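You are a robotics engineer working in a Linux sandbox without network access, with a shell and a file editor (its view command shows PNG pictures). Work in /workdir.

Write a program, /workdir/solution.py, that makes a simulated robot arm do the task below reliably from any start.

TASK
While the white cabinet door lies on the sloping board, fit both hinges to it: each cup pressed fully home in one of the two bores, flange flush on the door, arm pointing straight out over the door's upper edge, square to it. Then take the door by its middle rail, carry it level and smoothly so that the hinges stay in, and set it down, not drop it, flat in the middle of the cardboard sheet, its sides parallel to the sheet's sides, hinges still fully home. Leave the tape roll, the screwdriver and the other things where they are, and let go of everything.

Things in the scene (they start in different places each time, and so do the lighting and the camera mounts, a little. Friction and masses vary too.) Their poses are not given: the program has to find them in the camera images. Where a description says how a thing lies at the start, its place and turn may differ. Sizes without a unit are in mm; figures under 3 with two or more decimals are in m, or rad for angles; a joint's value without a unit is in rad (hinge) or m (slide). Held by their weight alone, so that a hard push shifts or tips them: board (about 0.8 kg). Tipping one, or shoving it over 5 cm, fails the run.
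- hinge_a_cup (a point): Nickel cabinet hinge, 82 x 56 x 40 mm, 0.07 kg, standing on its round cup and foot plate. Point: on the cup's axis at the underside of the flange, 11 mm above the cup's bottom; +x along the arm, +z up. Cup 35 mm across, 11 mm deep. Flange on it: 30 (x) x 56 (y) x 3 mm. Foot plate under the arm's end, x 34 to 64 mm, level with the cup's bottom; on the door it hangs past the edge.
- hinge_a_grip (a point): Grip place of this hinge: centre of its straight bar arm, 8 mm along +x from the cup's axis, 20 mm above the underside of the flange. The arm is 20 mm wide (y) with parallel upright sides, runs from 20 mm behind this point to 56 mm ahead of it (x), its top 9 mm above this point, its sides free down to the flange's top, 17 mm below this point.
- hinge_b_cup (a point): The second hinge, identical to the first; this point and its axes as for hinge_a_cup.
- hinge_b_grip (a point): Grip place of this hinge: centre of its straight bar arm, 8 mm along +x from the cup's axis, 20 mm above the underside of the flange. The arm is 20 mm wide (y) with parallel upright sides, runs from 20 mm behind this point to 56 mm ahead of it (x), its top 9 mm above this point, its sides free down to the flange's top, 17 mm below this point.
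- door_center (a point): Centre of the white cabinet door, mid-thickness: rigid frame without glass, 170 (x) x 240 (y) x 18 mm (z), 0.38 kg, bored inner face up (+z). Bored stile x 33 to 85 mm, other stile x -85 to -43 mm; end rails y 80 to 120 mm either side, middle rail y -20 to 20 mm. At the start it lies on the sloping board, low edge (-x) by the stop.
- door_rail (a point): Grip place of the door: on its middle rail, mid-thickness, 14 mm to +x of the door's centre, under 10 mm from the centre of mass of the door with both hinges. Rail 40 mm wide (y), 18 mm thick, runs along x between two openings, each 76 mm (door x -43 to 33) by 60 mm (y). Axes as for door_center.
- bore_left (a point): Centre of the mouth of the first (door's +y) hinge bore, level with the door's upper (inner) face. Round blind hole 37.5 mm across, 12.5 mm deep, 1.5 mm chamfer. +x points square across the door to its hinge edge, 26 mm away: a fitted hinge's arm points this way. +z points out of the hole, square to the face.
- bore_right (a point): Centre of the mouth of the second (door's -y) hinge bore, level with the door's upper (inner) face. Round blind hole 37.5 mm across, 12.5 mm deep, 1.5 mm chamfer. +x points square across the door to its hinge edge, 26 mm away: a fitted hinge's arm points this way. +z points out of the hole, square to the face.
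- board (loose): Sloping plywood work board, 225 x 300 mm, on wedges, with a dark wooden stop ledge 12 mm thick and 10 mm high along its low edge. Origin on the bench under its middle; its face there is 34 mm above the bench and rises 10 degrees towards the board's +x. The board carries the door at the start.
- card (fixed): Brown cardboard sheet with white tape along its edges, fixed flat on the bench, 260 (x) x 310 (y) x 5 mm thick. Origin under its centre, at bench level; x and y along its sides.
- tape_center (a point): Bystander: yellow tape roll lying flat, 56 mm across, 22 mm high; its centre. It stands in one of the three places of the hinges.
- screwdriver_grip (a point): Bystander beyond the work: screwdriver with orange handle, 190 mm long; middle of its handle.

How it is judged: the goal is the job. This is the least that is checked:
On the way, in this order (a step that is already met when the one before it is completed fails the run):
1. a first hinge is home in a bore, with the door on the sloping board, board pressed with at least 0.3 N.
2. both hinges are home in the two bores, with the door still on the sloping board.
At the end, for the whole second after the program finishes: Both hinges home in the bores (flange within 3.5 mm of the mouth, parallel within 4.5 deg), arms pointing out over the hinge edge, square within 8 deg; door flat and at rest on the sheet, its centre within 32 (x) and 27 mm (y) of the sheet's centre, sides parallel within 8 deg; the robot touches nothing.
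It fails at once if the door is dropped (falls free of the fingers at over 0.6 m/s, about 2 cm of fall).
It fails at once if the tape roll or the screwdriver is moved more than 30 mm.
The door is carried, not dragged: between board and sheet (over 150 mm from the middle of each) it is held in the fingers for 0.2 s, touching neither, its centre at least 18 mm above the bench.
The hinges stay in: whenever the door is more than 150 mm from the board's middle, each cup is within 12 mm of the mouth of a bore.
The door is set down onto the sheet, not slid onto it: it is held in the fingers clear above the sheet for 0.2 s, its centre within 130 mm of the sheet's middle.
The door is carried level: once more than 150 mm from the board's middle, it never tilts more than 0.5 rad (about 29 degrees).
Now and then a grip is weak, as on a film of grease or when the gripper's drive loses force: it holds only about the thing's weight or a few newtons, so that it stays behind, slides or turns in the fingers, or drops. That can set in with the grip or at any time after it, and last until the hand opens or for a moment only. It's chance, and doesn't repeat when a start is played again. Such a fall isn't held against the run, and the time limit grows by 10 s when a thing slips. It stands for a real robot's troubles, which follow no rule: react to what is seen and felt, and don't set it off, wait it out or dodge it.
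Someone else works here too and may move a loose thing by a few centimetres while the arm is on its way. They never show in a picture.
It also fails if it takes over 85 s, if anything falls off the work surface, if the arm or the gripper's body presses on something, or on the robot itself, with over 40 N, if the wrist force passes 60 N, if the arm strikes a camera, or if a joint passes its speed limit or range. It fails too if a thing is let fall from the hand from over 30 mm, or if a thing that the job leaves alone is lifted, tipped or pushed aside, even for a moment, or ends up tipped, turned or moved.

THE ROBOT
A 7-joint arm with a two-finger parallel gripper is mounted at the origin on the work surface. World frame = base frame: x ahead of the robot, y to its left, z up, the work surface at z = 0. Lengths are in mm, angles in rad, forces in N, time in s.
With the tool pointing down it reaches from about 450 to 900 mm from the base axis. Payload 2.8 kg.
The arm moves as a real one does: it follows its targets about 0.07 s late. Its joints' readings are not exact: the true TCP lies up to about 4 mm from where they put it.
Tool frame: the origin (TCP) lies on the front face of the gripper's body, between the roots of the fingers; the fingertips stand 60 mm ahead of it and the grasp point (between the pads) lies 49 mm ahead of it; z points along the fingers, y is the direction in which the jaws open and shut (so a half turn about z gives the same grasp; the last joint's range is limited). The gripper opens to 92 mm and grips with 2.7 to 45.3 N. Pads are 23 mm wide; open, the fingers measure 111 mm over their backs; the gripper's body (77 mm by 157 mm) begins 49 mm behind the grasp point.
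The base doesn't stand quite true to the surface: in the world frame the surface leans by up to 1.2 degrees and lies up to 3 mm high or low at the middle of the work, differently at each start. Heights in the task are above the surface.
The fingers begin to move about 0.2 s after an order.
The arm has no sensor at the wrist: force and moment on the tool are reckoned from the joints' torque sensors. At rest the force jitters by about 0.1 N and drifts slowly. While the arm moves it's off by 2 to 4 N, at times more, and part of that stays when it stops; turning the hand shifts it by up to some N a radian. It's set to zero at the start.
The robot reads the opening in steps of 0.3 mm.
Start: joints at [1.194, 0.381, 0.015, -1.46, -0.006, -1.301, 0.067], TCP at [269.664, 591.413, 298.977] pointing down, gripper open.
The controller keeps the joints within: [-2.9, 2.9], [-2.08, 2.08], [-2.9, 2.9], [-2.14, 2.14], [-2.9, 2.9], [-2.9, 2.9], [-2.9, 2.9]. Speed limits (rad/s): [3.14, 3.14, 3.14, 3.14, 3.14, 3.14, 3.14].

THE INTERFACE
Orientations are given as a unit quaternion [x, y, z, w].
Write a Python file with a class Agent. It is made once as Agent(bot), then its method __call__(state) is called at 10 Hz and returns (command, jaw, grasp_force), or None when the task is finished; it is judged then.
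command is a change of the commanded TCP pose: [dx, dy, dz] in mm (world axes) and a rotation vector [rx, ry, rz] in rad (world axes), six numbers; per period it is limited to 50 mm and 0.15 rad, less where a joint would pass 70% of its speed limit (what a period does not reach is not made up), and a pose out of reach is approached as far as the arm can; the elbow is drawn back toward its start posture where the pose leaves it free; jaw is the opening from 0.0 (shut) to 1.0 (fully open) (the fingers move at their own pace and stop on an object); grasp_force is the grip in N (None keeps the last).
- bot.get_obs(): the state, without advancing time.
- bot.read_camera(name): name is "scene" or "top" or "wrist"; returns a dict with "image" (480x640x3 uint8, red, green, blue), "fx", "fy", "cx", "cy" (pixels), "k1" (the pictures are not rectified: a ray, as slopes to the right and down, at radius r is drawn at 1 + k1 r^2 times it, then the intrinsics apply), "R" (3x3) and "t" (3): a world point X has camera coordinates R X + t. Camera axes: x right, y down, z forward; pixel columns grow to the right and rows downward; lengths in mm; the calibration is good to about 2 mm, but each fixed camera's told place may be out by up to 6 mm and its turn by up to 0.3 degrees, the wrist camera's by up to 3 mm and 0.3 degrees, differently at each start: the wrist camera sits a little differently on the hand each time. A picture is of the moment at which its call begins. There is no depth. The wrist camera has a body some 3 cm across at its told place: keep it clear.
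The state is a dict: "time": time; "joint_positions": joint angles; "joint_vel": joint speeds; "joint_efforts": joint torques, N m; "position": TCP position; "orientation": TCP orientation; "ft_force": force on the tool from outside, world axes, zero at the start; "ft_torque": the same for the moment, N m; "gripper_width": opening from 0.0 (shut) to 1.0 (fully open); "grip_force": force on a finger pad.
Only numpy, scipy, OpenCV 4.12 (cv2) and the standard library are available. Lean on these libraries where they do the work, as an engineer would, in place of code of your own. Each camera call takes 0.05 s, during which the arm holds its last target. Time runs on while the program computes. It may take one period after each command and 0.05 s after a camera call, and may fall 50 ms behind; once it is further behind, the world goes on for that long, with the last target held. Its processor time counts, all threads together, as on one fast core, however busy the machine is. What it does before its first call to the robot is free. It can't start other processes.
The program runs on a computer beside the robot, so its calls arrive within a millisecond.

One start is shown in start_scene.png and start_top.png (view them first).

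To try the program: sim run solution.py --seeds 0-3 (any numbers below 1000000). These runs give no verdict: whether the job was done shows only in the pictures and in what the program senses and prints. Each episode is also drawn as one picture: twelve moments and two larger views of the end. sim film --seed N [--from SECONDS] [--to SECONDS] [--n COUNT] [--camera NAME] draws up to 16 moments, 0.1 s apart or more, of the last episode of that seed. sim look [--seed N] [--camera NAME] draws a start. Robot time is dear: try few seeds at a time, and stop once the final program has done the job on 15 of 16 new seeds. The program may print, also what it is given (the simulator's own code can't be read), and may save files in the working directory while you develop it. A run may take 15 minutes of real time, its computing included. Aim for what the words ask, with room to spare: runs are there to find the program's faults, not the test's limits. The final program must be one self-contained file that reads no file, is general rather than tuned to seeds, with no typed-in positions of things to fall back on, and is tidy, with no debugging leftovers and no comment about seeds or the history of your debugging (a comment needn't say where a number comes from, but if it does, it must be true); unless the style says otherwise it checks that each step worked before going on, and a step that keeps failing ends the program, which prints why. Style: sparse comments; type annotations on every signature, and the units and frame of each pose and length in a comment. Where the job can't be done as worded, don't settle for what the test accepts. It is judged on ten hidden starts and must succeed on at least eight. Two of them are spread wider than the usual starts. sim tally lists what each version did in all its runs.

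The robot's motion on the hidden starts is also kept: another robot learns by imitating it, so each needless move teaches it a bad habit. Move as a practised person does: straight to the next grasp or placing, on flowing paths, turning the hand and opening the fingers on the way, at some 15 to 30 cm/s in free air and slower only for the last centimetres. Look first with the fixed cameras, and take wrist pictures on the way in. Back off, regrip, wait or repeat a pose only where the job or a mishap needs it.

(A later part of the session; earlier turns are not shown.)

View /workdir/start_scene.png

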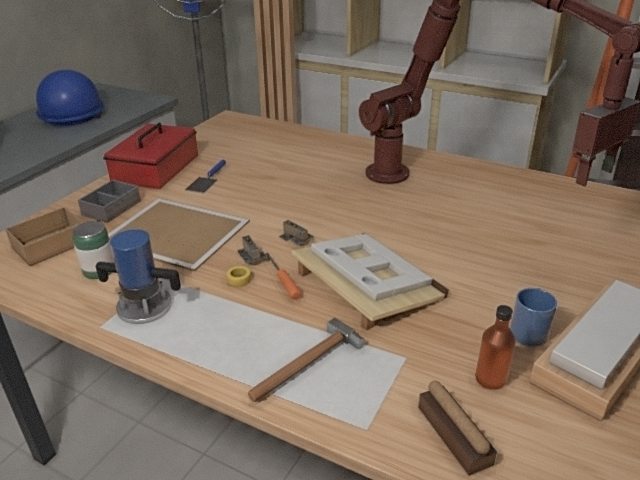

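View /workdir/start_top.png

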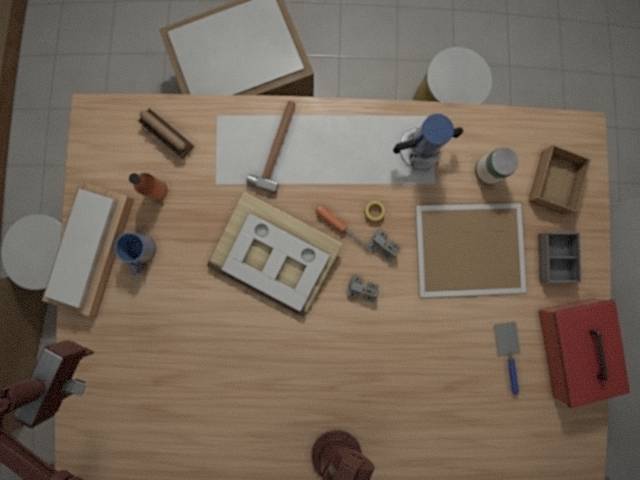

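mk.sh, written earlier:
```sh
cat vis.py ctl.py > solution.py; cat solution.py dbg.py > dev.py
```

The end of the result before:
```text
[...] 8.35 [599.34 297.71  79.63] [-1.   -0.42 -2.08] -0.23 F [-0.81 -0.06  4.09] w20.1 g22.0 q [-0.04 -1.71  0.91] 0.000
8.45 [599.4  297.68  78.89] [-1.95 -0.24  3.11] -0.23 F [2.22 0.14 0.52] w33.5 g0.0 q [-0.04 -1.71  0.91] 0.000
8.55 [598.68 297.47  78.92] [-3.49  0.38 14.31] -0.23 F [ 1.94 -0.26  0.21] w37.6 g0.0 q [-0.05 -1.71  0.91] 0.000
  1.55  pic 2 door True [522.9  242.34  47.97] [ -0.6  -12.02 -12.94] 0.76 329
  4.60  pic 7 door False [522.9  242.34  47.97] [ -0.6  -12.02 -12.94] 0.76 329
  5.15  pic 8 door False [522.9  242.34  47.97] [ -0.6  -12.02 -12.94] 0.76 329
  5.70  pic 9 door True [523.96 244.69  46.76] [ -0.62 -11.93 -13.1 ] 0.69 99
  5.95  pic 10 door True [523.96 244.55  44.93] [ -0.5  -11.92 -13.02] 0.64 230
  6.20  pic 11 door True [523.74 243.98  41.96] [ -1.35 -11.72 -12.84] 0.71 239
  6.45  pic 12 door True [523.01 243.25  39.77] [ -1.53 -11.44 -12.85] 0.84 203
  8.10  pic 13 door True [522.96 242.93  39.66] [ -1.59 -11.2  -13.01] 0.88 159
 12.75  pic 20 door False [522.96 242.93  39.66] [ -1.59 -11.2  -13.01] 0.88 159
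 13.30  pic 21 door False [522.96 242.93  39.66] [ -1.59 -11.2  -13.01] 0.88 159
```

```bash
cd /workdir && python3 - <<'EOF'
import ast,re
src=open('solution.py').read();t=ast.parse(src)
for n in ast.walk(t):
    if isinstance(n,ast.FunctionDef):
        if n.returns is None or any(a.annotation is None and a.arg!='self' for a in n.args.args): print('unannotated',n.name)
names={n.name for n in ast.walk(t) if isinstance(n,(ast.FunctionDef,ast.ClassDef))}|{x.id for n in t.body if isinstance(n,ast.Assign) for x in ast.walk(n.targets[0]) if isinstance(x,ast.Name)}|{a.name for n in t.body if isinstance(n,(ast.Import,ast.ImportFrom)) for a in n.names}|set(re.findall(r'self\.(\w+)',src))
print([n for n in names if len(re.findall(r'\b'+n+r'\b',src))<2], len(src.splitlines()))
EOF
sed -n '/^class Arm/,/^class Held/p' solution.py
```

```text
['Agent', '__call__', 'numpy'] 1192
class Arm:
    """Turns wanted hand poses into commands, and keeps what the arm feels."""

    def __init__(self, state: dict[str, Any]) -> None:
        self.opening = JAW_SPAN  # mm, as ordered
        self.grip = 30.0  # N, as ordered
        self.forces: list[Array] = []  # N, world axes, the latest readings
        self.target = to_vector(tool_pose(state) @ inv(TOOL_IN_HAND))  # world frame, mm and rad
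        self.stride = np.zeros(6)  # the target's last change, world frame, mm and rad
        self.trail: list[tuple[float, Array]] = []  # times and targets
        self.sense(state)

    def sense(self, state: dict[str, Any]) -> None:
        self.time = state["time"]
        self.hand = tool_pose(state) @ inv(TOOL_IN_HAND)  # mm, world frame
        self.width = state["gripper_width"] * JAW_SPAN  # mm
        self.squeeze = state["grip_force"]  # N
        self.forces = [*self.forces[-5:], np.array(state["ft_force"])]
        self.trail = [*self.trail[-12:], (self.time - 0.99 * PERIOD, self.target - self.stride),
                      (self.time, self.target)]

    def sideways_speed(self) -> float:
        """Of the target, mm/s, in the world's xy."""
        return float(np.linalg.norm(self.stride[:2])) / PERIOD

    def resting_force(self) -> Array:
        return np.median(self.forces, 0)

    def push(self, rest: Array) -> float:
        """Force against the fingers, along them, over the resting force."""
        return float((self.forces[-1] - rest) @ self.hand[:3, 2])

    def step(self, target: Array, free: bool = True) -> Command:
        """Command towards a pose vector (world, mm and rad); in free air it also makes up motion that was lost."""
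        times, targets = np.array([t for t, _ in self.trail]), np.array([v for _, v in self.trail])
        expected = np.array([np.interp(self.time - ARM_LAG, times, column) for column in targets.T])
        lost = expected - to_vector(self.hand, expected[5])
        moved = np.ptp(targets[times > self.time - 0.45], axis=0)
        sway = 0.03 * np.linalg.norm(moved[:3]) + 0.15 * np.linalg.norm(moved[:2]) + 15 * np.linalg.norm(moved[3:])
        slack = np.r_[0.3 + sway + 0.1 * moved[:3], [0.004 + 0.15 * np.linalg.norm(moved[3:]) + sway / 2000] * 3]
        lost -= np.clip(lost, -slack, slack)
        aim = target + (0.3 * limited(lost, 30, 0.1) if free else 0)
        turn = twist(to_pose(aim) @ inv(to_pose(self.target)))[3:]
        shift = (to_pose(aim) @ TOOL_IN_HAND - to_pose(self.target) @ TOOL_IN_HAND)[:3, 3]
        self.stride, self.target = target - self.target, target
        return np.r_[shift, turn], self.opening / JAW_SPAN, self.grip

    def settle(self) -> None:
        """At rest and unloaded, take the measured pose for the commanded one."""
        self.target = to_vector(self.hand, self.target[5])
        self.trail = [(self.time, self.target)]

    def hold(self, periods: int = 1) -> Steps:
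        for _ in range(periods):
            yield self.step(self.target, False)

    def brake(self) -> Steps:
        last = self.stride
        if np.linalg.norm(last[:3]) > 10:
            for share in (0.5, 0.2):
                yield self.step(self.target + share * last, False)

    def glide(self, shift: Array) -> Steps:
        """A short smooth move, mm, world axes."""
        count = 2 + int(np.sqrt(np.linalg.norm(shift)) * 0.7)
        for share in np.diff(1 - np.cos(np.linspace(0, np.pi, count))) / 2:
            yield self.step(self.target + np.r_[share * shift, 0, 0, 0], False)

    def back_off(self, distance: float) -> Steps:
        """Withdraw along the hand's axis, mm."""
        yield from self.glide(distance * to_pose(self.target)[:3, 2])

    def travel(self, goal: Callable[[], Array], route: Route, look: Callable[[], bool] | None = None,
               each: Callable[[Path, float], None] | None = None) -> Generator[Command, None, bool]:
        """Follow a route to a hand pose (mm, world) that look() keeps up to date on the way.

        look() tells whether it saw the goal; the hand enters only on a recent sighting.
        Returns whether the hand was stopped by a contact on entering.
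        """
        path = Path(self.target, to_vector(goal()), route)
        shift, drift, give = np.zeros((3, 6))  # world frame, mm and rad
        t, looked, seen, waited, touches, rest = 0.0, -9.0, -9.0, 0, 0, self.resting_force()
        while t < path.duration:
            if each:
                each(path, t)
            left = path.gate - t
            if look is None:
                seen = self.time
            elif (left > -0.15 and t > 0.7 * path.clear and self.time - looked > (0.19 if left < 0.6 else 0.49)
                  and self.sideways_speed() < route.look_speed):
                looked = self.time
                if look():
                    seen = looked
            wanted = to_vector(goal(), path.end[5]) - path.end
            if abs(path.end[5] + wanted[5] - to_vector(goal())[5]) > 1 and abs(wanted[5]) > 0.15:
                wanted = to_vector(goal()) - path.end
            drift += limited(limited(0.6 * (wanted - shift), 12, 0.09) - drift, 5, 0.04)
            shift += drift
            behind = max(np.linalg.norm((wanted - shift)[:3]) / 100, np.linalg.norm((wanted - shift)[3:]) / 0.8)
            pace = 1.0
            if left > 0:
                if behind > 0.03 or route.look_speed == np.inf and self.time - seen > 0.6:
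                    pace = min(1.0, left / (behind + 0.3))
                    waited += left < 0.3 and behind < 0.03
                if waited > 8:
                    raise Unseen("the goal is not in sight")
                rest = self.resting_force()
                if t > path.clear and np.linalg.norm(self.forces[-1] - rest) > 16:
                    raise Mishap("the hand met something on the way")
            elif behind > 0.08:
                raise Mishap("the goal moved at the last moment")
            elif self.push(rest) > 4 and touches < 3 and (inv(goal()) @ self.hand)[2, 3] > route.chamfer:
                sideways = self.forces[-1] - rest - self.push(rest) * self.hand[:3, 2]
                give += limited(np.r_[0.4 * sideways, 0, 0, 0], 0.8, 0)
                pace, touches = 0.0, touches + 1
            elif self.push(rest) > 6:
                return True
            t += PERIOD * pace
            yield self.step(path.at(t) + path.progress(t) * shift + give, left > -0.3)
        return False

    def press(self, force: float, depth: float, speed: float) -> Generator[Command, None, bool]:
        """Advance along the fingers by up to depth (mm), at speed (mm/s), until pushed back with force (N)."""
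        rest = self.resting_force()
        for _ in range(int(depth / (speed * PERIOD))):
            yield self.step(self.target - np.r_[speed * PERIOD * to_pose(self.target)[:3, 2], 0, 0, 0], False)
            if self.push(rest) > force:
                return True
        return False

    def close(self, width: float) -> Steps:
        """Wait for the ordered grip to take hold of something of that width (mm)."""
        for _ in range(10):
            if self.squeeze > 0.6 * self.grip or self.width < width - 6:
                break
            yield self.step(self.target, False)
        if abs(self.width - width) > 3:
            raise Mishap(f"the fingers closed to {self.width:.0f} mm, not {width:.0f} mm")
        if self.squeeze < 0.6 * self.grip:
            raise Mishap("the grip is weak")
        self.settle()

    def release(self, opening: float) -> Steps:
        """Open to a width in mm and wait until the pads are clear."""
        self.opening, clear = opening, min(self.width + 5, opening - 2)
        for _ in range(10):
            if self.width > clear:
                return
            yield self.step(self.target, False)
        raise Mishap("the fingers did not open")


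# ---------------------------------------------------------------- the scene

DOOR_ON_BENCH = pose((-17, 0, 40.2), (0, -SLOPE, 0))  # mm, board frame
CARD_THICKNESS = 5.0  # mm
REACH_X, REACH_SPAN = 560.0, (300.0, 420.0)  # mm, world frame: middle and half sizes of the searched bench
BOARD_RIM = rect(-111, 111, -150, 150, 0, ANY, 8)[:, :3]  # mm, board frame
BOARD_FEET = np.array([(x, y, 0.0) for x in (-80, 80) for y in (-110, 110)])  # mm, board frame
SHAFT = np.linspace((-142, 0, 13), (142, 0, 13), 72)  # mm, handle frame: it may point either way
BORES = [pose((BORE_X, y, FACE_Z)) for y in (BORE_Y, -BORE_Y)]  # mm, door frame
IN_HAND = spread((2, 0.5, 2), (0.5, 3, 0.5))  # body frame: play of a thing between the pads
SLIPS = [pose((0, 0, drop), (0, pitch, 0))  # mm, hand frame
         for pitch in np.radians((0, 8, -8, 17, -17, 27)) for drop in (0, -6, -12)]
LEANS = [pose((36, 0, 29), (roll, pitch, 0)) @ pose((-36, 0, -29))  # mm, hinge frame, about the slot
         for roll in (0, 0.33, -0.33) for pitch in (0, 0.25, -0.25, 0.5, -0.5)]
GOOD_FIT, FAIR_FIT, BLURRED_FIT = 0.72, 0.55, 0.42


def best(*fits: Estimate) -> Estimate:
    return max(fits, key=lambda fit: fit.support)


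class Scene:
    """What the cameras tell of the door, the hinges and the sheet. Poses in mm, world frame."""

    def __init__(self, bot: Any) -> None:
        self.bot = bot
        self.bench = np.eye(4)  # mm, world frame: some frame on the work surface
        self.footings: dict[str, Array] = {}  # mm, world frame: points of the bench under each thing
        self.top_errors: list[Array] = []  # mm, world frame: first wrist sightings less the top camera's
        self.survey(View(bot.read_camera("top")))
        self.calibrate()

    def survey(self, top: View) -> None:
        """Find the door (leftwards), the sheet (rightwards), the screwdriver and the hinges between them."""
        left, right = pose((REACH_X, 150, 42)), pose((REACH_X, -150, 0))  # mm, world frame: search planes
        score, door = search(top, DOOR, left, REACH_SPAN, np.radians(np.arange(-78, 79, 6)), 8)[0]
        if score < 0.25:
            raise Mishap("the door is not in the top picture")
        rough = Estimate(door @ pose(rotvec=(0, -SLOPE, 0)), spread((8, 8, 1), (0.3, 0.3, 5)))
        self.door = Estimate(refine(top, DOOR, rough, (4, 2, 2)).pose, spread((8, 8, 5), (0.8, 0.8, 2)))

        score, card = search(top, CARD, right, REACH_SPAN, np.radians(np.arange(-60, 61, 3)), 6)[0]
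        if score < 0.12:
            raise Mishap("the cardboard sheet is not in the top picture")
        rough = Estimate(card, spread((6, 6, 1), (0.2, 0.2, 3)))
        self.card = refine(top, CARD, rough, (3, 2, 2)).pose

        beyond = pose((REACH_X + 150, 0, 0))  # mm, world frame
        score, handle = search(top, HANDLE, beyond, (250, 260), np.radians(np.arange(0, 180, 8)), 5)[0]
        handle = refine(top, HANDLE, Estimate(handle, spread((5, 5, 1), (0.2, 0.2, 5))), (3, 2, 2)).pose
        self.overhangs = apply(self.door.pose @ inv(DOOR_ON_BENCH), BOARD_RIM)  # mm, world frame
        if score > 0.25:
            self.overhangs = np.vstack([self.overhangs, apply(handle, SHAFT)])

        between = pose((REACH_X + 20, (door[1, 3] + card[1, 3]) / 2, 11))  # mm, world frame
        self.hinges: list[Estimate] = []
        for score, frame in search_hinges(top, between, (260, abs(door[1, 3] - card[1, 3]) / 2), 20):
            middle = hinge_middle(frame)
            on_board = (np.abs(apply(inv(door), middle)[:2]) < (100, 135)).all()
            taken = any(np.linalg.norm(middle - hinge_middle(hinge.pose)) < 45 for hinge in self.hinges)
            if score > 0.8 and not on_board and not taken and len(self.hinges) < 2:
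                self.hinges.append(Estimate(frame, spread((8, 8, 4), (0.7, 0.7, 5))))
        if len(self.hinges) < 2:
            raise Mishap("two hinges are not in the top picture")
        # The nearer hinge goes first, into the bore that the second need not be carried over.
        self.hinges.sort(key=lambda hinge: np.linalg.norm(hinge.pose[:2, 3] - door[:2, 3]))
        self.bores = sorted(BORES, key=lambda bore: -np.linalg.norm((door @ bore - self.hinges[1].pose)[:2, 3]))

    def calibrate(self) -> None:
        """Find how the wrist camera truly sits on the hand, from the open fingers in its picture."""
        tool = tool_pose(self.bot.get_obs())
        self.shot = self.bot.read_camera("wrist")
        view = View(self.shot)
        prior = Estimate(tool, spread((2, 2, 2), (0.05, 0.05, 0.1)))
        fit = best(*(refine(view, FINGERS, prior, (10, 6, 3, 2), tool @ pose((x, 0, 0))) for x in (-2, 0, 2)))
        seen = fit.pose if fit.support > 0.45 else tool  # mm, world frame
        self.camera_in_hand = TOOL_IN_HAND @ inv(seen) @ view.camera  # mm, hand frame
        self.mount_error = inv(TOOL_IN_HAND @ inv(tool) @ view.camera) @ self.camera_in_hand  # mm, camera frame

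    def in_view(self, arm: Arm, model: Model, frame: Array) -> int:
        """How many edge samples of a thing at that pose (mm, world) a wrist picture would show now."""
        view = View(self.shot, arm.hand @ self.camera_in_hand)
        view.hide(arm.hand @ TOOL_IN_HAND, hand_hulls(arm.width))
        return len(in_sight(view, model, frame))

    def picture(self, arm: Arm) -> tuple[View, Array]:
        """A wrist picture with the gripper masked, and the hand's pose (mm, world) at its moment."""
        shot = self.bot.read_camera("wrist")
        view = View(shot, View(shot).camera @ self.mount_error)
        hand = view.camera @ inv(self.camera_in_hand)
        view.hide(hand @ TOOL_IN_HAND, hand_hulls(arm.width))
        return view, hand

    def is_home(self, index: int) -> bool:
        off = twist(inv(self.door.pose @ self.bores[index]) @ self.hinges[index].pose)  # mm, bore frame
        return bool(np.linalg.norm(off[:2]) < 4 and -5 < off[2] < 2.8
                    and np.linalg.norm(off[3:5]) < np.radians(3.5) and abs(off[5]) < np.radians(5.5))

    def is_placed(self) -> bool:
        off = twist(inv(self.door_goal()) @ self.door.pose)  # mm, goal frame
        return bool(np.linalg.norm(off[:2]) < 18 and np.linalg.norm(off[3:]) < np.radians(5))

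    def move_door(self, door: Estimate) -> None:
        """Take a new pose of the door; the hinges that sit in it go along."""
        for index, hinge in enumerate(self.hinges):
            if self.is_home(index):
                hinge.pose = door.pose @ inv(self.door.pose) @ hinge.pose
        self.door = door

    def flat(self, frame: Array, height: float) -> Array:
        """The pose (mm, world) laid flat at a height (mm) above the work surface."""
        local = inv(self.bench) @ frame
        return self.bench @ pose((local[0, 3], local[1, 3], height), (0, 0, heading(local)))

    def masked(self, view: View, door: Array, held: int | None = None) -> View:
        """The view without the hinges, for a door that may have moved to that pose (mm, world)."""
        view = copy(view)
        view.hidden = view.hidden.copy()
        for index, hinge in enumerate(self.hinges):
            rides = index != held and self.is_home(index)
            view.hide(door @ inv(self.door.pose) @ hinge.pose if rides else hinge.pose, HINGE_HULLS)
        return view

    def see_door(self, view: View, held: int | None = None) -> bool:
        """Update the resting door; search afresh if it is not where it was."""
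        known = self.door
        clear = self.masked(view, known.pose, held)
        if len(in_sight(clear, DOOR, known.pose)) < 70:
            return False
        prior = Estimate(known.pose, known.cov + spread((0.7, 0.7, 0.5), (0.04, 0.04, 0.1)))
        fit = refine(clear, DOOR, prior, (5, 3, 2) if known.cov[0, 0] < 3 else (12, 6, 3, 2))
        if fit.support < GOOD_FIT - 0.05:
            loose = spread((5, 5, 2), (0.7, 0.7, 3))
            for _, frame in search(clear, DOOR, known.pose, (64, 64), np.radians(np.arange(-18, 19, 3)), 3, 3):
                again = refine(self.masked(view, frame, held), DOOR, Estimate(frame, loose), (12, 7, 4, 3, 2))
                moved = np.linalg.norm(twist(inv(known.pose) @ again.pose) * (1, 1, 0, 0, 0, 90))
                if again.support > fit.support + 0.1 and again.count >= 70 and (moved > 6 or fit.support < FAIR_FIT):
                    fit = again
                if fit.support > GOOD_FIT:
                    break
        if fit.support < FAIR_FIT:
            return False
        if known.count == 0:
            self.top_errors.append((fit.pose - known.pose)[:2, 3])
        self.move_door(fit)
        return True

    def learn_bench(self, thing: str, points: Array) -> None:
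        """Fit the work surface to points (mm, world) under the things as they first stood."""
        self.footings.setdefault(thing, points)
        x, y, z = np.vstack(list(self.footings.values())).T
        rows = np.vstack([np.c_[np.ones_like(x), x - REACH_X, y] / 1.5, np.diag([1 / 3, 1 / 0.012, 1 / 0.012])])
        height, along_x, along_y = np.linalg.lstsq(rows, np.r_[z / 1.5, 0, 0, 0], rcond=None)[0]
        self.bench = pose((REACH_X, 0, height), (along_y, -along_x, 0))

    def find_hinge(self, view: View, index: int, plane: Array, span: float, cov: Array,
                   yaws: Array = ANY_YAW, leans: Sequence[Array] = (np.eye(4),)) -> Estimate:
        """Search within span (mm) on a plane (mm, world) for a hinge that is not the other one."""
        fit = Estimate(self.hinges[index].pose, cov)
        for _, frame in search_hinges(view, plane, (span, span), 5, yaws):
            own, other = (np.linalg.norm(hinge_middle(frame) - hinge_middle(self.hinges[i].pose))
                          for i in (index, 1 - index))
            for lean in leans:
                if other > min(own, 40) and fit.support < GOOD_FIT:
                    again = refine(view, HINGE, Estimate(frame @ lean, cov), (6, 4, 2, 2))
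                    fit = best(fit, again) if again.count >= 90 else fit
        return fit

    def see_hinge(self, view: View, index: int, blurred: bool = False) -> bool:
        """Update a resting hinge; search afresh if it is not where it was."""
        known = self.hinges[index]
        if len(in_sight(view, HINGE, known.pose)) < 100:
            return False
        fit = Estimate(known.pose, known.cov)
        if known.count:
            prior = Estimate(known.pose, known.cov + spread((0.8, 0.8, 0.8), (0.2, 0.2, 0.4)))
            fit = refine(view, HINGE, prior, (6, 3, 2))
        if fit.support < (FAIR_FIT if blurred else GOOD_FIT):
            middle, loose = known.pose @ pose((25, 0, 0)), spread((3, 3, 3), (1, 1, 3))  # mm, world frame
            fit = best(fit, self.find_hinge(view, index, middle, 80, loose, NEAR_YAW if blurred else ANY_YAW))
        if fit.support < (BLURRED_FIT if blurred else FAIR_FIT):
            return False
        if known.count == 0:
            self.top_errors.append((fit.pose - known.pose)[:2, 3])
        self.hinges[index] = fit
        return True

    def top_error(self) -> Array:
        """Correction (mm, world frame) for what only the top camera has seen."""
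        return pose((*np.median(self.top_errors[:3], 0), 0))

    def door_goal(self) -> Array:
        """The door's pose on the sheet, mm, world frame."""
        return self.flat(self.top_error() @ self.card, CARD_THICKNESS + FACE_Z)

    def stands(self, hinge: Array) -> bool:
        """Whether a hinge at that pose (mm, world) is on the bench."""
        return bool(abs((inv(self.bench) @ hinge)[2, 3] - 11) < 8)

    def way_out(self, hinge: Array) -> Array:
        """Least shift (mm, hinge frame) of a hinge pose (world) from under the screwdriver and the board."""
        above = apply(inv(hinge) @ self.top_error(), self.overhangs)
        angles = np.radians(np.arange(0, 360, 15))
        for length in (0, 8, 12, 16, 20, 25, 30):
            shifts = length * np.c_[np.cos(angles), np.sin(angles)]
            points = above[:, :2] - shifts[:, None]
            gaps = np.linalg.norm(points - np.clip(points, (-17, -28), (64, 28)), axis=2).min(1)
            if gaps.max() > (12 if length else 10):
                break
        return np.r_[shifts[gaps.argmax()], 0]

    def recover_door(self, view: View) -> bool:
        """Search widely for a door that may have fallen and may lie askew."""
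        fit, loose = Estimate(self.door.pose, self.door.cov), spread((10, 10, 12), (7, 7, 5))
        yaws = np.radians(np.arange(-45, 46, 5))
        for height in (12, 28, 44):  # mm above the bench
            for _, frame in search(view, DOOR, self.flat(self.door.pose, height), (130, 130), yaws, 6, 2):
                for lean in ((0, 0, 0), (0, -SLOPE, 0), (SLOPE, 0, 0), (-SLOPE, 0, 0)):
                    start = Estimate(frame @ pose(rotvec=lean), loose)
                    fit = best(fit, refine(self.masked(view, start.pose), DOOR, start, (14, 10, 6, 3, 2)))
        if fit.support < FAIR_FIT or fit.count < 200:
            return False
        self.move_door(fit)
        return True

    def recover_hinge(self, view: View, index: int) -> bool:
        """Search widely for a hinge that stands or leans on the bench, the board or the door."""
        last, loose = self.hinges[index].pose @ pose((25, 0, 0)), spread((4, 4, 10), (10, 10, 5))
        fit = Estimate(last, loose)
        for leans in (LEANS[:1], LEANS[1:]):
            for height in (11, 32, 53, 74):  # mm above the bench
                if fit.support < GOOD_FIT:
                    fit = best(fit, self.find_hinge(view, index, self.flat(last, height), 190, loose, leans=leans))
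        if fit.support < FAIR_FIT or tilt(fit.pose) > np.radians(42):
            return False
        self.hinges[index] = fit
        return True


class Held:
```

```bash
cd /workdir && cat > ed9.py <<'EOF'
exec(open('ed.py').read().split("edit('vis.py'")[0])
edit('ctl.py', [
("""        return pose((*np.median(self.top_errors[:3], 0), 0))
""", """        errors = [error for error in self.top_errors if np.linalg.norm(error) < 15]  # more: the thing was moved
        return pose((*np.median(errors or [np.zeros(2)], 0), 0))
"""),
])
EOF
python3 ed9.py; sh mk.sh; awk 'length>120{print FILENAME": "FNR": "length}' solution.py; sim run solution.py --seeds 210-215 2>&1 | grep -v drawn | tee f2.txt; sim tally | tail -1
```

```text
seed 210: ran (25.94 s, 0.59 s of it while the program computed)
  peaks (forces smoothed over 0.04 s; joint_speed as a share of its limit): {'wrist_N': 18.64, 'joint_speed': 0.25}; upsets: ['hinge_a was moved 23 mm at 2.3 s']
  printed:
    At 14.4 s the cup is not home.
    Done: both hinges are home and the door lies on the sheet.
seed 211: ran (26.92 s, 0.57 s of it while the program computed)
  peaks (forces smoothed over 0.04 s; joint_speed as a share of its limit): {'wrist_N': 7.6, 'joint_speed': 0.51}; upsets: ['hinge_a was moved 22 mm at 2.4 s']
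  printed:
    Done: both hinges are home and the door lies on the sheet.
seed 212: ran (23.56 s, 0.46 s of it while the program computed)
  peaks (forces smoothed over 0.04 s; joint_speed as a share of its limit): {'wrist_N': 6.44, 'joint_speed': 0.73}
  printed:
    Done: both hinges are home and the door lies on the sheet.
seed 213: ran (24.39 s, 0.49 s of it while the program computed)
  peaks (forces smoothed over 0.04 s; joint_speed as a share of its limit): {'wrist_N': 6.2, 'joint_speed': 0.53}
  printed:
    Done: both hinges are home and the door lies on the sheet.
seed 214: ran (28.08 s, 0.38 s of it while the program computed)
  peaks (forces smoothed over 0.04 s; joint_speed as a share of its limit): {'wrist_N': 18.64, 'joint_speed': 0.31}; upsets: ['hinge_a was moved 24 mm at 2.2 s']
  printed:
    At 14.5 s the cup is not home.
    At 16.1 s the cup is not home.
    Done: both hinges are home and the door lies on the sheet.
seed 215: ran (21.45 s, 0.3 s of it while the program computed)
  peaks (forces smoothed over 0.04 s; joint_speed as a share of its limit): {'wrist_N': 9.62, 'joint_speed': 0.18}; upsets: ['hinge_a was moved 25 mm at 2.4 s']
  printed:
    Done: both hinges are home and the door lies on the sheet.
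6 run
version 16, solution.py as it stands: 6 runs, on seeds 210-215; peak wrist force 19 N, highest fall 1 mm, largest shift of a thing to be left alone 0 mm
```

```bash
cd /workdir && sim run dev.py --seeds 214 | tee f.txt; t=$(grep -o "tag [0-9_]*" f.txt | cut -c5-); grep -v "hinge [TF]" d/r_$t.txt | cut -c1-100; python3 show.py $t log 13.0 18.5
```

```text
seed 214: ran (21.81 s, 0.51 s of it while the program computed)
  peaks (forces smoothed over 0.04 s; joint_speed as a share of its limit): {'wrist_N': 17.37, 'joint_speed': 0.31}; upsets: ['hinge_a was moved 24 mm at 2.3 s']
  printed:
    At 14.6 s the cup is not home.
    At 16.2 s the cup is not home.
    At 18.0 s the cup is not home.
    At 20.2 s the cup is not home.
    Mishap at 20.2 s: the cup does not go home.
    Giving up: the hand met something on the way.
    tag 693_5784 maxcpu 0.07 door [ 10.5 650.4  30. ][  0.6 -10.9  -7.9] toperr [ 1. -1.] [24. -3.] [-0.  1.]
    hinges [ 0.1  1.1 -0.1][0.1 0.  0. ] [-0.2  0.1 10.5][0.3 1.1 0.2] seats [ 0.1  1.1 -0.1]
seed 214 drawn, picture: /workdir/pics/film_66_214.png
1 run
  0.61 pick_hinge
  2.71  pic 2 door True [518.52 319.04  41.95] [ -1.53 -10.52 -11.75] 0.87 300
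  4.36 insert_hinge
  4.66  pic 7 heldH True [ -9.41  -0.16 -21.39] [ 0.14  0.4  -0.11] 0.74 190
  4.66  pic 7 door False [518.52 319.04  41.95] [ -1.53 -10.52 -11.75] 0.87 300
  5.21  pic 8 heldH True [ -9.51  -0.15 -21.34] [ 0.16  0.49 -0.09] 0.81 189
  5.21  pic 8 door False [518.52 319.04  41.95] [ -1.53 -10.52 -11.75] 0.87 300
  5.76  pic 9 heldH True [ -9.52  -0.11 -21.41] [ 0.19  0.4  -0.09] 0.83 189
  5.76  pic 9 door True [518.86 318.85  42.84] [ -1.63 -10.79 -12.02] 0.97 203
  6.01  pic 10 heldH True [ -9.51  -0.08 -21.38] [ 0.21  0.35 -0.1 ] 0.81 189
  6.01  pic 10 door True [518.84 318.58  43.05] [ -1.74 -10.88 -12.02] 0.94 258
  6.26  pic 11 heldH True [ -9.51  -0.07 -21.42] [ 0.23  0.31 -0.11] 0.84 189
  6.26  pic 11 door True [518.84 318.22  43.22] [ -1.71 -10.86 -11.98] 0.88 293
  6.51  pic 12 heldH True [ -9.55  -0.05 -21.47] [ 0.25  0.31 -0.1 ] 0.82 189
  6.51  pic 12 door True [519.2  318.05  43.63] [ -1.69 -10.82 -12.03] 0.89 236
  6.76  pic 13 heldH True [ -9.58  -0.05 -21.55] [ 0.26  0.31 -0.11] 0.83 189
  6.76  pic 13 door True [519.38 318.22  43.96] [ -1.66 -10.77 -12.12] 0.88 198
  8.11  pic 14 heldH True [ -9.63  -0.05 -21.61] [ 0.24  0.38 -0.12] 0.81 189
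  8.11  pic 14 door True [519.67 318.35  44.03] [ -1.68 -10.76 -12.2 ] 0.9 164
  8.46 pick_hinge
 11.56 insert_hinge
 11.86  pic 19 heldH True [ -8.02  -0.42 -19.18] [-0.24  0.47  0.08] 0.84 190
 11.86  pic 19 door False [519.67 318.35  44.03] [ -1.68 -10.76 -12.2 ] 0.9 164
 12.41  pic 20 heldH True [ -8.12  -0.4  -19.15] [-0.25  0.42  0.08] 0.89 190
 12.41  pic 20 door False [519.67 318.35  44.03] [ -1.68 -10.76 -12.2 ] 0.9 164
 12.86  pic 21 heldH True [ -8.11  -0.36 -19.07] [-0.23  0.33  0.07] 0.85 190
 12.86  pic 21 door False [519.67 318.35  44.03] [ -1.68 -10.76 -12.2 ] 0.9 164
 13.11  pic 22 heldH True [ -8.07  -0.32 -18.96] [-0.21  0.33  0.05] 0.84 190
 13.11  pic 22 door False [519.67 318.35  44.03] [ -1.68 -10.76 -12.2 ] 0.9 164
 13.36  pic 23 heldH True [ -8.32  -0.31 -18.9 ] [-0.2   0.76  0.04] 0.9 189
 13.36  pic 23 door True [518.63 300.4   44.2 ] [ -1.68 -10.4  -12.26] 0.6 102
 13.61  pic 24 heldH True [ -8.47  -0.29 -18.89] [-0.2   1.01  0.04] 0.9 189
 13.61  pic 24 door True [516.74 302.22  44.99] [ -0.86 -10.45 -11.95] 0.6 130
 13.86  pic 25 heldH True [ -8.53  -0.28 -18.9 ] [-0.19  1.1   0.03] 0.87 189
 13.86  pic 25 door True [515.85 302.23  43.92] [ -0.99 -10.57 -12.06] 0.86 135
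 14.61  pic 26 heldH True [ -9.14  -0.22 -11.85] [-0.23  1.44 -0.03] 0.87 185
 14.61  pic 26 door True [515.96 302.83  43.78] [ -1.08 -10.64 -12.16] 0.8 111
 15.06  pic 27 heldH True [ -9.13  -0.21 -11.95] [-0.18  1.16 -0.03] 0.87 185
 15.06  pic 27 door True [516.39 302.07  44.59] [ -1.02 -10.64 -11.84] 0.76 118
 15.21  pic 28 heldH True [ -9.12  -0.21 -12.02] [-0.16  1.09 -0.02] 0.88 185
 15.21  pic 28 door True [515.99 301.95  43.43] [ -1.06 -10.62 -11.89] 0.76 125
 15.46  pic 29 heldH True [ -9.09  -0.22 -12.08] [-0.15  1.03 -0.02] 0.86 185
 15.46  pic 29 door True [515.9  302.21  43.26] [ -1.07 -10.63 -12.  ] 0.72 121
 16.21  pic 30 heldH True [-10.97  -0.18 -11.53] [-0.15  1.8  -0.04] 0.89 182
 16.21  pic 30 door True [515.87 302.66  43.33] [ -1.1 -10.6 -12.1] 0.83 109
 16.76  pic 31 heldH True [-10.92  -0.17 -11.67] [-0.1   1.59 -0.05] 0.89 183
 16.76  pic 31 door True [516.2  301.68  44.54] [ -0.99 -10.76 -11.82] 0.68 137
 16.91  pic 32 heldH True [-10.89  -0.17 -11.74] [-0.08  1.5  -0.05] 0.89 183
 16.91  pic 32 door True [516.19 301.61  44.6 ] [ -0.94 -10.85 -11.8 ] 0.68 135
 17.16  pic 33 heldH True [-10.9   -0.17 -11.8 ] [-0.08  1.49 -0.04] 0.88 183
 17.16  pic 33 door True [516.29 301.79  43.9 ] [ -0.9  -10.87 -11.8 ] 0.77 125
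 18.01  pic 34 heldH True [-12.53  -0.19 -11.23] [-0.19  2.64 -0.03] 0.84 178
 18.01  pic 34 door True [516.07 302.46  43.65] [ -0.96 -10.79 -11.99] 0.84 107
 18.66  pic 35 heldH True [-12.43  -0.21 -11.48] [-0.15  2.24 -0.03] 0.91 179
 18.66  pic 35 door True [516.59 301.27  46.42] [ -0.74 -10.84 -11.71] 0.64 135
 18.81  pic 36 heldH True [-12.41  -0.21 -11.67] [-0.12  2.1  -0.02] 0.91 180
 18.81  pic 36 door True [516.63 301.2   46.58] [ -0.65 -10.84 -11.7 ] 0.64 134
 19.06  pic 37 heldH True [-12.44  -0.2  -11.76] [-0.12  2.09 -0.02] 0.91 179
 19.06  pic 37 door True [516.89 301.31  45.72] [ -0.57 -10.92 -11.6 ] 0.73 125
 19.31  pic 38 heldH True [-12.43  -0.2  -11.86] [-0.11  1.99 -0.02] 0.86 179
 19.31  pic 38 door True [516.52 301.89  45.17] [ -0.75 -10.97 -11.78] 0.77 110
 20.16  pic 39 heldH True [-14.94  -0.17 -11.13] [-0.18  3.51 -0.08] 0.85 175
 20.16  pic 39 door True [516.16 302.7   45.24] [ -0.82 -10.89 -11.96] 0.81 99
 20.16 MISHAP in insert_hinge the cup does not go home
 20.16 let_go
 20.16 put_back
 20.41 MISHAP in put_back the hand met something on the way
 20.41 MISHAP in let_go the hand met something on the way
13.01 [588.55 152.37 128.99] [-14.09  34.3   -4.29] -0.44 F [10.14  2.05 -0.96] w20.1 g20.8 q [ 0.02 -1.81  1.05] 0.000
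13.11 [581.89 169.06 128.52] [-14.57  37.74  -5.89] -0.33 F [8.37 1.7  0.94] w20.1 g20.8 q [ 0.04 -1.83  0.99] 0.014
13.26 [573.78 193.55 126.99] [-12.24  30.57  -8.02] -0.26 F [ 7.63  3.55 -0.24] w20.1 g20.8 q [ 0.06 -1.85  0.93] 0.000
13.36 [568.24 208.47 124.37] [-8.73 16.78 -7.78] -0.24 F [ 6.99  3.46 -0.34] w20.1 g20.8 q [ 0.07 -1.86  0.9 ] 0.047
13.51 [560.94 227.98 121.41] [-2.86 -6.34 -7.49] -0.23 F [6.15 4.12 1.13] w20.1 g20.8 q [ 0.08 -1.87  0.88] 0.001
13.61 [558.98 226.68 118.16] [ -1.91  -4.47 -10.94] -0.21 F [ 5.88  4.83 -0.28] w20.1 g20.8 q [ 0.07 -1.88  0.87] 0.046
13.76 [558.88 221.67 113.05] [-1.57 -0.   -9.43] -0.21 F [ 5.14  4.32 -0.59] w20.1 g20.8 q [ 0.07 -1.89  0.85] 0.000
13.86 [558.04 220.49 106.89] [-0.95  0.88 -7.01] -0.21 F [5.69 4.77 0.52] w20.1 g20.8 q [ 0.06 -1.9   0.84] 0.013
14.01 [558.23 220.57 102.85] [-0.86  0.63 -6.42] -0.21 F [6.36 4.3  0.76] w20.1 g20.8 q [ 0.05 -1.9   0.84] 0.001
14.11 [557.69 221.02  99.14] [ 0.17  0.05 -6.02] -0.21 F [6.81 3.71 0.85] w20.1 g20.8 q [ 0.05 -1.9   0.84] 0.000
14.21 [557.51 222.22  95.66] [ 0.9  -1.26 -5.74] -0.21 F [4.79 3.64 0.99] w20.1 g20.8 q [ 0.04 -1.91  0.84] 0.001
14.31 [558.35 222.01  92.7 ] [ 0.52 -1.13 -5.35] -0.21 F [5.68 4.94 3.29] w20.1 g20.8 q [ 0.04 -1.91  0.84] 0.001
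14.41 [559.15 221.82  90.12] [ 0.06 -0.99 -4.58] -0.21 F [6.6  4.96 2.74] w20.1 g20.8 q [ 0.03 -1.91  0.84] 0.000
14.51 [559.54 221.59  87.72] [-0.14 -0.79 -3.24] -0.21 F [4.39 5.04 3.96] w20.1 g20.8 q [ 0.03 -1.91  0.83] 0.002
14.61 [559.7  221.41  86.68] [-0.89 -0.56  0.67] -0.21 F [ 2.08  5.52 10.86] w20.1 g22.1 q [ 0.02 -1.91  0.84] 0.034
14.76 [559.65 221.34  86.71] [-2.27 -0.37  7.56] -0.21 F [3.38 5.42 9.38] w20.1 g20.2 q [ 0.02 -1.91  0.84] 0.000
14.86 [556.83 220.07  87.42] [-0.88  1.03 13.78] -0.21 F [ 6.01  4.07 -0.58] w20.1 g20.4 q [ 0.01 -1.91  0.83] 0.000
14.96 [555.08 219.28  93.38] [ 0.28  1.87 10.68] -0.21 F [ 6.7   3.41 -0.52] w20.1 g20.8 q [ 0.01 -1.9   0.83] 0.000
15.06 [554.9  220.2  100.22] [1.28 0.87 2.82] -0.21 F [ 6.42  4.17 -0.26] w20.1 g20.8 q [ 0.   -1.9   0.82] 0.021
15.21 [555.37 220.61 103.37] [ 2.12  0.23 -4.5 ] -0.21 F [ 5.48  4.38 -1.01] w20.1 g20.8 q [ 0.   -1.9   0.82] 0.021
15.36 [557.06 220.81 103.18] [ 1.   -0.06 -7.8 ] -0.21 F [ 5.81  4.37 -0.34] w20.1 g20.8 q [-0.   -1.9   0.82] 0.000
15.46 [558.11 220.78  99.37] [ 0.42  0.01 -7.4 ] -0.21 F [6.02 4.75 0.9 ] w20.1 g20.8 q [-0.01 -1.9   0.82] 0.022
15.61 [558.99 220.72  95.37] [ 0.13  0.04 -6.7 ] -0.21 F [4.92 3.67 0.71] w20.1 g20.8 q [-0.01 -1.9   0.81] 0.002
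15.71 [559.5  220.79  91.84] [ 0.26 -0.08 -6.43] -0.21 F [4.29 4.45 0.53] w20.1 g20.8 q [-0.01 -1.9   0.81] 0.001
15.81 [560.2  220.81  88.41] [ 0.2  -0.15 -6.1 ] -0.21 F [5.58 4.68 0.79] w20.1 g20.8 q [-0.02 -1.9   0.81] 0.001
15.91 [561.28 220.87  86.84] [-1.59 -0.52 -4.67] -0.21 F [ 0.52  3.79 15.89] w20.1 g23.7 q [-0.02 -1.9   0.82] 0.000
16.01 [562.66 220.52  87.11] [-3.6  -0.64 -5.07] -0.21 F [-0.05  2.8  15.48] w20.1 g20.9 q [-0.03 -1.89  0.81] 0.002
16.11 [562.69 220.53  87.17] [-4.32 -1.04 -5.28] -0.21 F [ 0.07  3.03 13.44] w20.1 g20.5 q [-0.03 -1.89  0.81] 0.000
16.21 [562.68 220.48  87.23] [-5.09 -0.91 -1.6 ] -0.21 F [ 0.81  2.9  12.69] w20.1 g20.7 q [-0.03 -1.89  0.81] 0.026
16.36 [562.45 220.53  87.35] [-6.87 -0.76  8.08] -0.21 F [4.51 3.52 6.82] w20.1 g18.6 q [-0.04 -1.89  0.81] 0.000
16.46 [558.43 219.54  89.05] [-5.35  0.47 18.48] -0.21 F [ 6.59  4.25 -1.51] w20.1 g20.6 q [-0.04 -1.9   0.8 ] 0.001
16.56 [554.61 218.56  98.08] [-3.56  1.65 19.24] -0.21 F [ 4.78  3.68 -0.29] w20.1 g20.8 q [-0.04 -1.9   0.8 ] 0.000
16.66 [551.68 218.87 109.48] [-1.39  1.42 11.59] -0.21 F [ 4.99  4.93 -0.03] w20.1 g20.8 q [-0.04 -1.89  0.8 ] 0.001
16.76 [550.45 220.65 118.3 ] [ 1.83 -0.33 -0.92] -0.21 F [ 6.79  4.47 -0.22] w20.1 g20.8 q [-0.04 -1.89  0.8 ] 0.022
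16.91 [550.79 220.45 120.74] [  6.01  -0.14 -13.07] -0.21 F [ 5.64  4.01 -0.55] w20.1 g20.8 q [-0.05 -1.89  0.8 ] 0.018
17.06 [554.75 220.9  115.78] [  4.16  -0.74 -15.73] -0.21 F [4.49 4.82 1.84] w20.1 g20.8 q [-0.05 -1.89  0.8 ] 0.002
17.16 [559.   221.03 107.31] [  0.73  -0.85 -11.17] -0.21 F [6.19 5.42 0.81] w20.1 g20.8 q [-0.05 -1.89  0.8 ] 0.023
17.31 [560.8  220.37 100.05] [-0.34 -0.22 -7.3 ] -0.21 F [ 5.38  3.35 -0.47] w20.1 g20.8 q [-0.05 -1.89  0.8 ] 0.001
17.41 [561.17 220.37  96.1 ] [ 0.01 -0.27 -6.63] -0.21 F [ 4.98  4.34 -0.29] w20.1 g20.8 q [-0.06 -1.89  0.8 ] 0.000
17.51 [561.72 220.08  92.51] [ 0.17 -0.04 -6.3 ] -0.21 F [6.03 3.66 0.26] w20.1 g20.8 q [-0.06 -1.89  0.8 ] 0.000
17.61 [562.18 219.99  89.01] [ 0.38 -0.01 -5.87] -0.21 F [ 5.66  4.33 -0.51] w20.1 g20.8 q [-0.06 -1.89  0.8 ] 0.000
17.71 [563.08 219.89  87.28] [-1.18 -0.29 -4.29] -0.21 F [ 0.17  3.68 15.12] w20.1 g23.7 q [-0.06 -1.89  0.8 ] 0.000
17.81 [564.13 219.71  87.46] [-2.8  -0.62 -4.59] -0.21 F [-0.34  3.4  18.34] w20.1 g21.0 q [-0.07 -1.89  0.8 ] 0.000
17.91 [564.24 219.67  87.5 ] [-3.32 -1.07 -4.72] -0.21 F [ 0.34  3.42 16.93] w20.1 g20.6 q [-0.07 -1.89  0.8 ] 0.001
18.01 [564.26 219.64  87.54] [-4.21 -0.96 -0.83] -0.21 F [ 0.85  3.2  16.73] w20.1 g20.8 q [-0.07 -1.89  0.8 ] 0.026
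18.16 [564.03 219.59  87.78] [-6.33 -0.7   9.65] -0.21 F [5.43 4.24 7.14] w20.1 g18.1 q [-0.07 -1.89  0.79] 0.000
18.26 [559.4  218.31  89.49] [-4.91  0.87 22.59] -0.21 F [ 4.74  3.44 -0.63] w20.1 g20.6 q [-0.07 -1.9   0.79] 0.000
18.36 [555.2  217.09  99.94] [-3.91  2.39 26.79] -0.21 F [ 6.02  3.56 -0.56] w20.1 g20.8 q [-0.07 -1.9   0.79] 0.000
18.46 [552.28 217.26 115.32] [-3.33  2.43 22.14] -0.21 F [ 6.23  5.64 -1.14] w20.1 g20.8 q [-0.08 -1.89  0.79] 0.000
```

```bash
cd /workdir && mkdir -p keep && cp -r d/r_693_5784.* d/i_693_5784 keep/ && python3 show.py 693_5784 13 21 22 23 25 36
```

View /workdir/v.png

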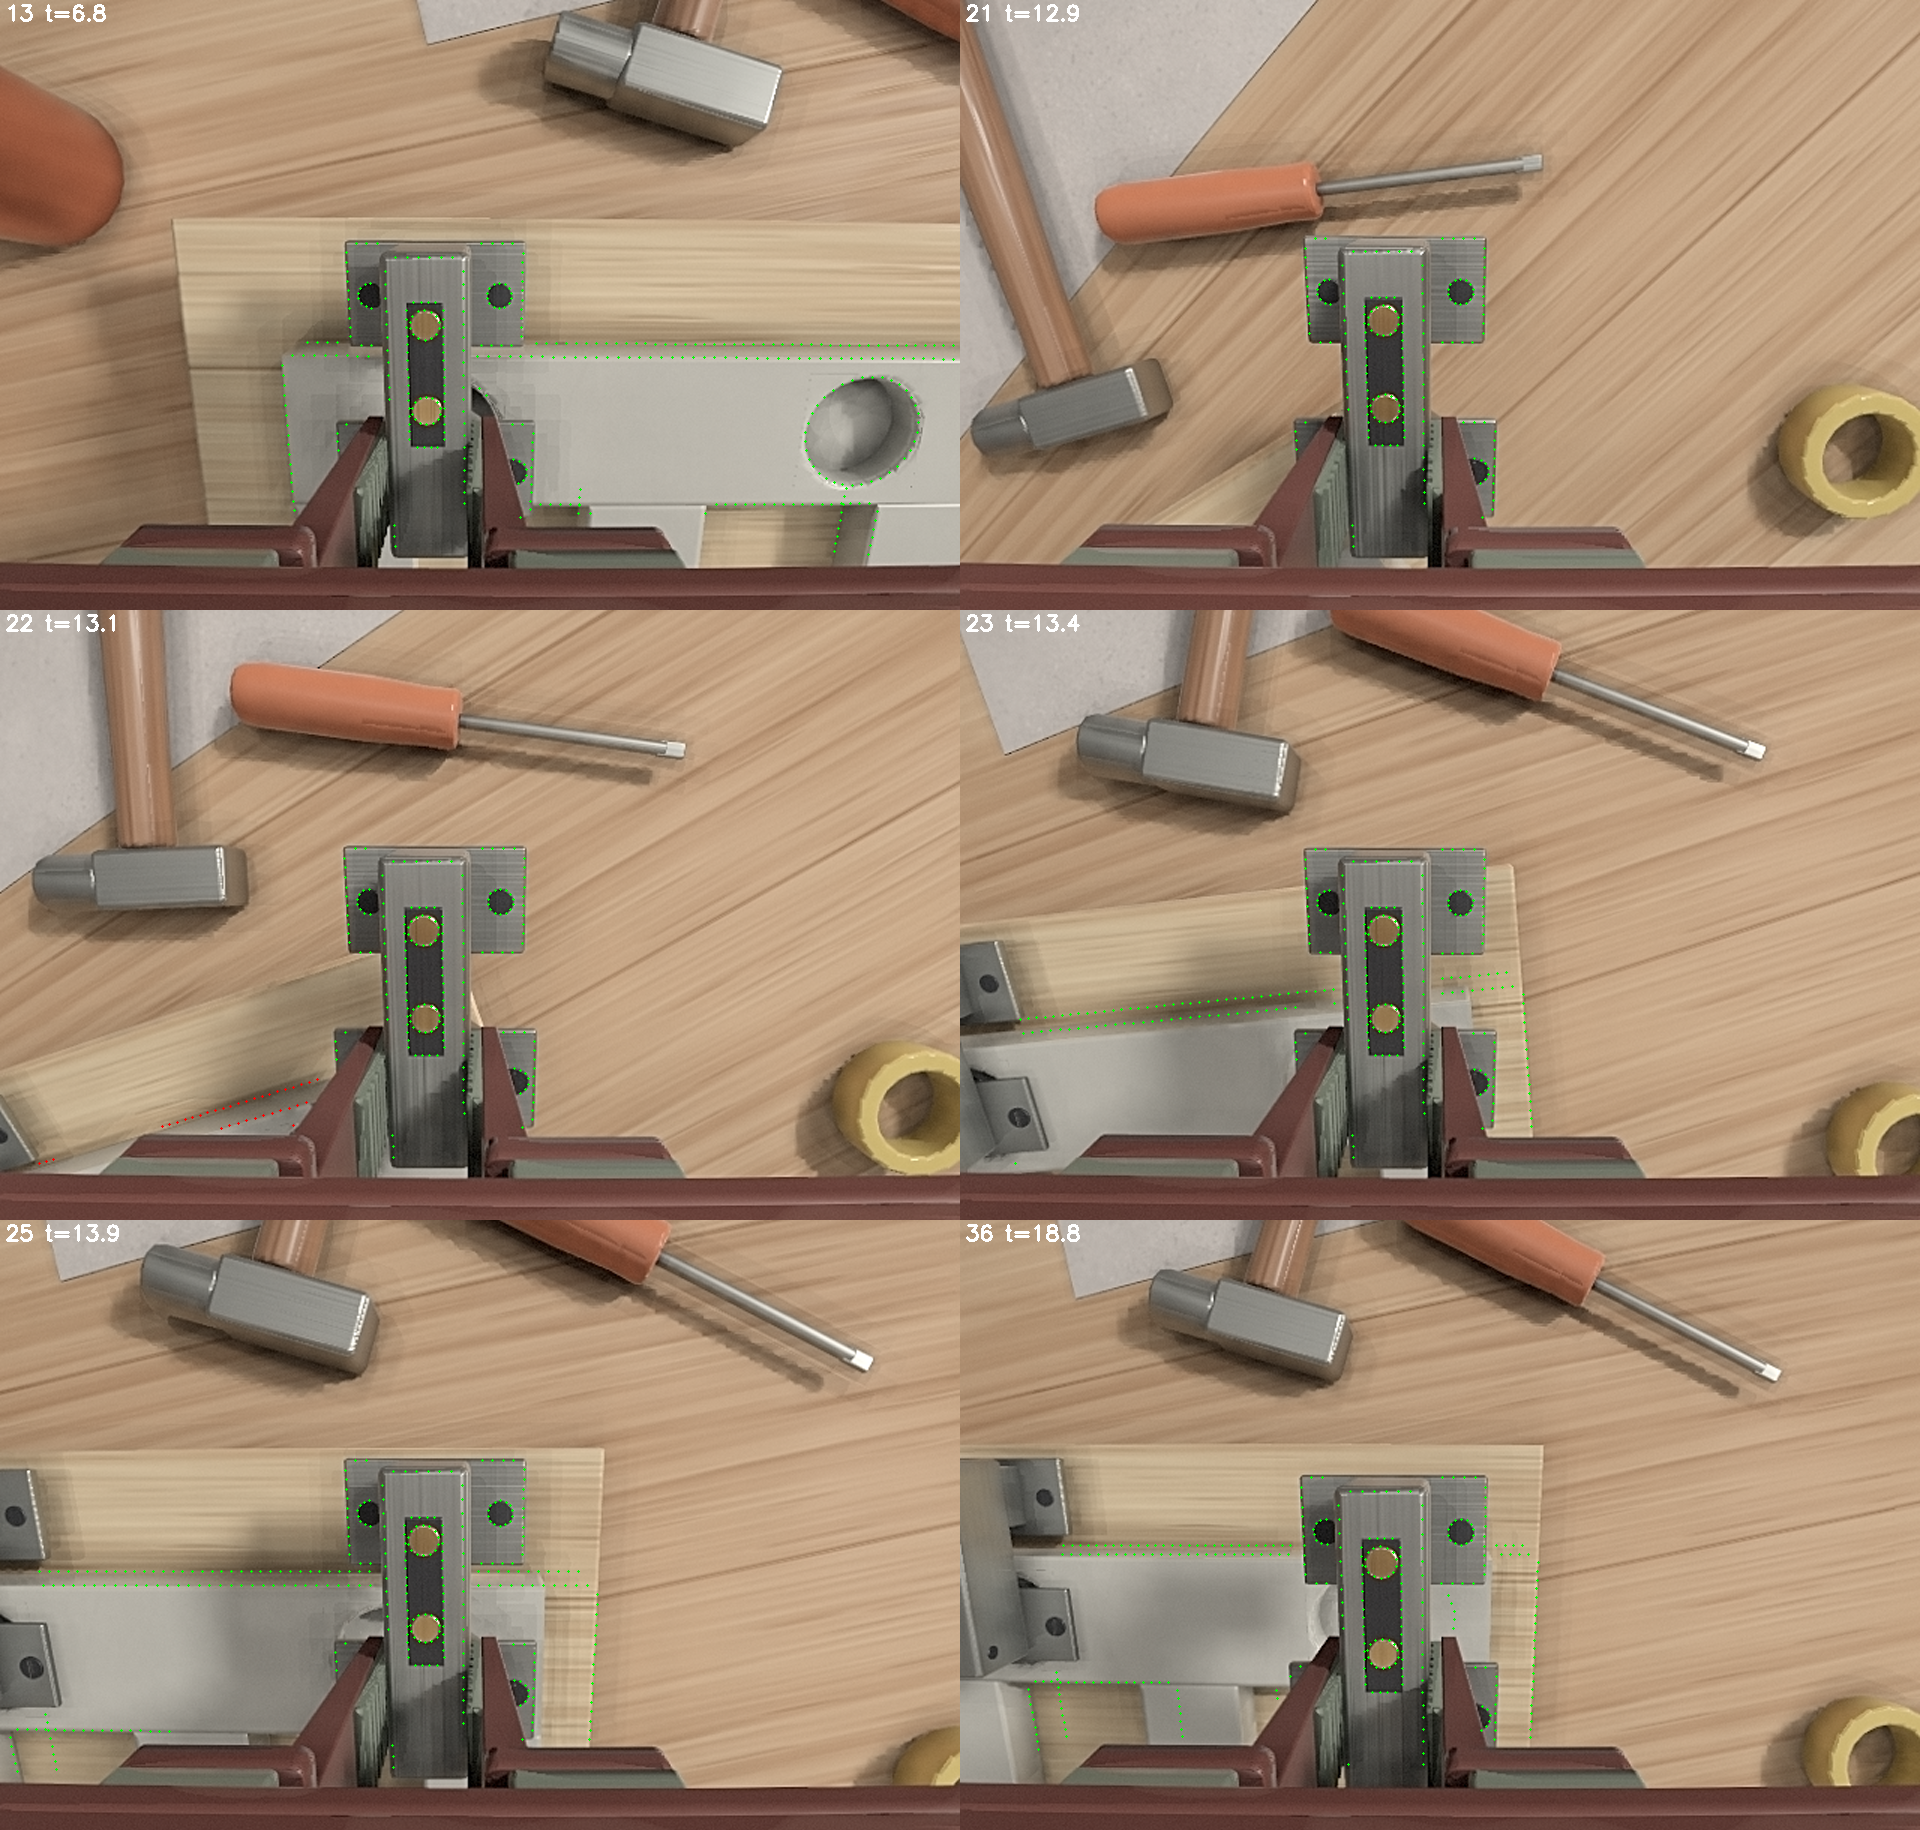

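```bash
cd /workdir && cat > st.py <<'EOF'
from dv import *
import solution as S, glob
for f in sorted(glob.glob('d/r_*.pkl')):
    d=load(f[4:-4]);I=[];O=[];C=[]
    for i,c in enumerate(d['pics']):
        for e in c['ev']:
            if e[0]=='door' and e[1] and e[3]>.75 and not(f[4:-4]=='693_5784' and i>22):
                v=S.View(c,S.View(c).camera@d['mount']);v.hidden=np.unpackbits(e[5]).reshape(480,640)
                E=S.in_sight(v,S.DOOR,e[2]);E=E[(E[:,9:12]==S.WHITE).all(1)&(E[:,12]==1)]
                off,con,n=S.edge_offsets(v,E,e[2],2);at=v.project(e[2],E[:,:3])
                col,s=v.sample(at[:,None]+np.array([-3,-2,4])[:,None]*n[:,None]);w=(col[...,0]-col[...,2])[s.all(1)]
                I+=list(w[:,:2]);O+=list(w[:,2]);C+=list(con)
    I=np.array(I);print(f[4:-4],'in3',np.percentile(I[:,0],[50,90,98]),'in2',np.percentile(I[:,1],[50,90,98]),'out',np.percentile(O,[2,10,50]),'con',np.percentile(C,[5,15,50]))
EOF
python3 st.py
```

```text
Traceback (most recent call last):
  File "/workdir/st.py", line 10, in <module>
    off,con,n=S.edge_offsets(v,E,e[2],2);at=v.project(e[2],E[:,:3])
              ~~~~~~~~~~~~~~^^^^^^^^^^^^
  File "/workdir/solution.py", line 268, in edge_offsets
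    colour, seen = view.sample(at[:, None] + steps[:, None] * normal[:, None])
                   ~~~~~~~~~~~^^^^^^^^^^^^^^^^^^^^^^^^^^^^^^^^^^^^^^^^^^^^^^^^
  File "/workdir/solution.py", line 107, in sample
    hidden = cv2.remap(self.hidden, grid, None, cv2.INTER_NEAREST, borderValue=1)
cv2.error: OpenCV(4.12.0) /io/opencv/modules/imgproc/src/imgwarp.cpp:1703: error: (-215:Assertion failed) !_map1.empty() in function 'remap'
```

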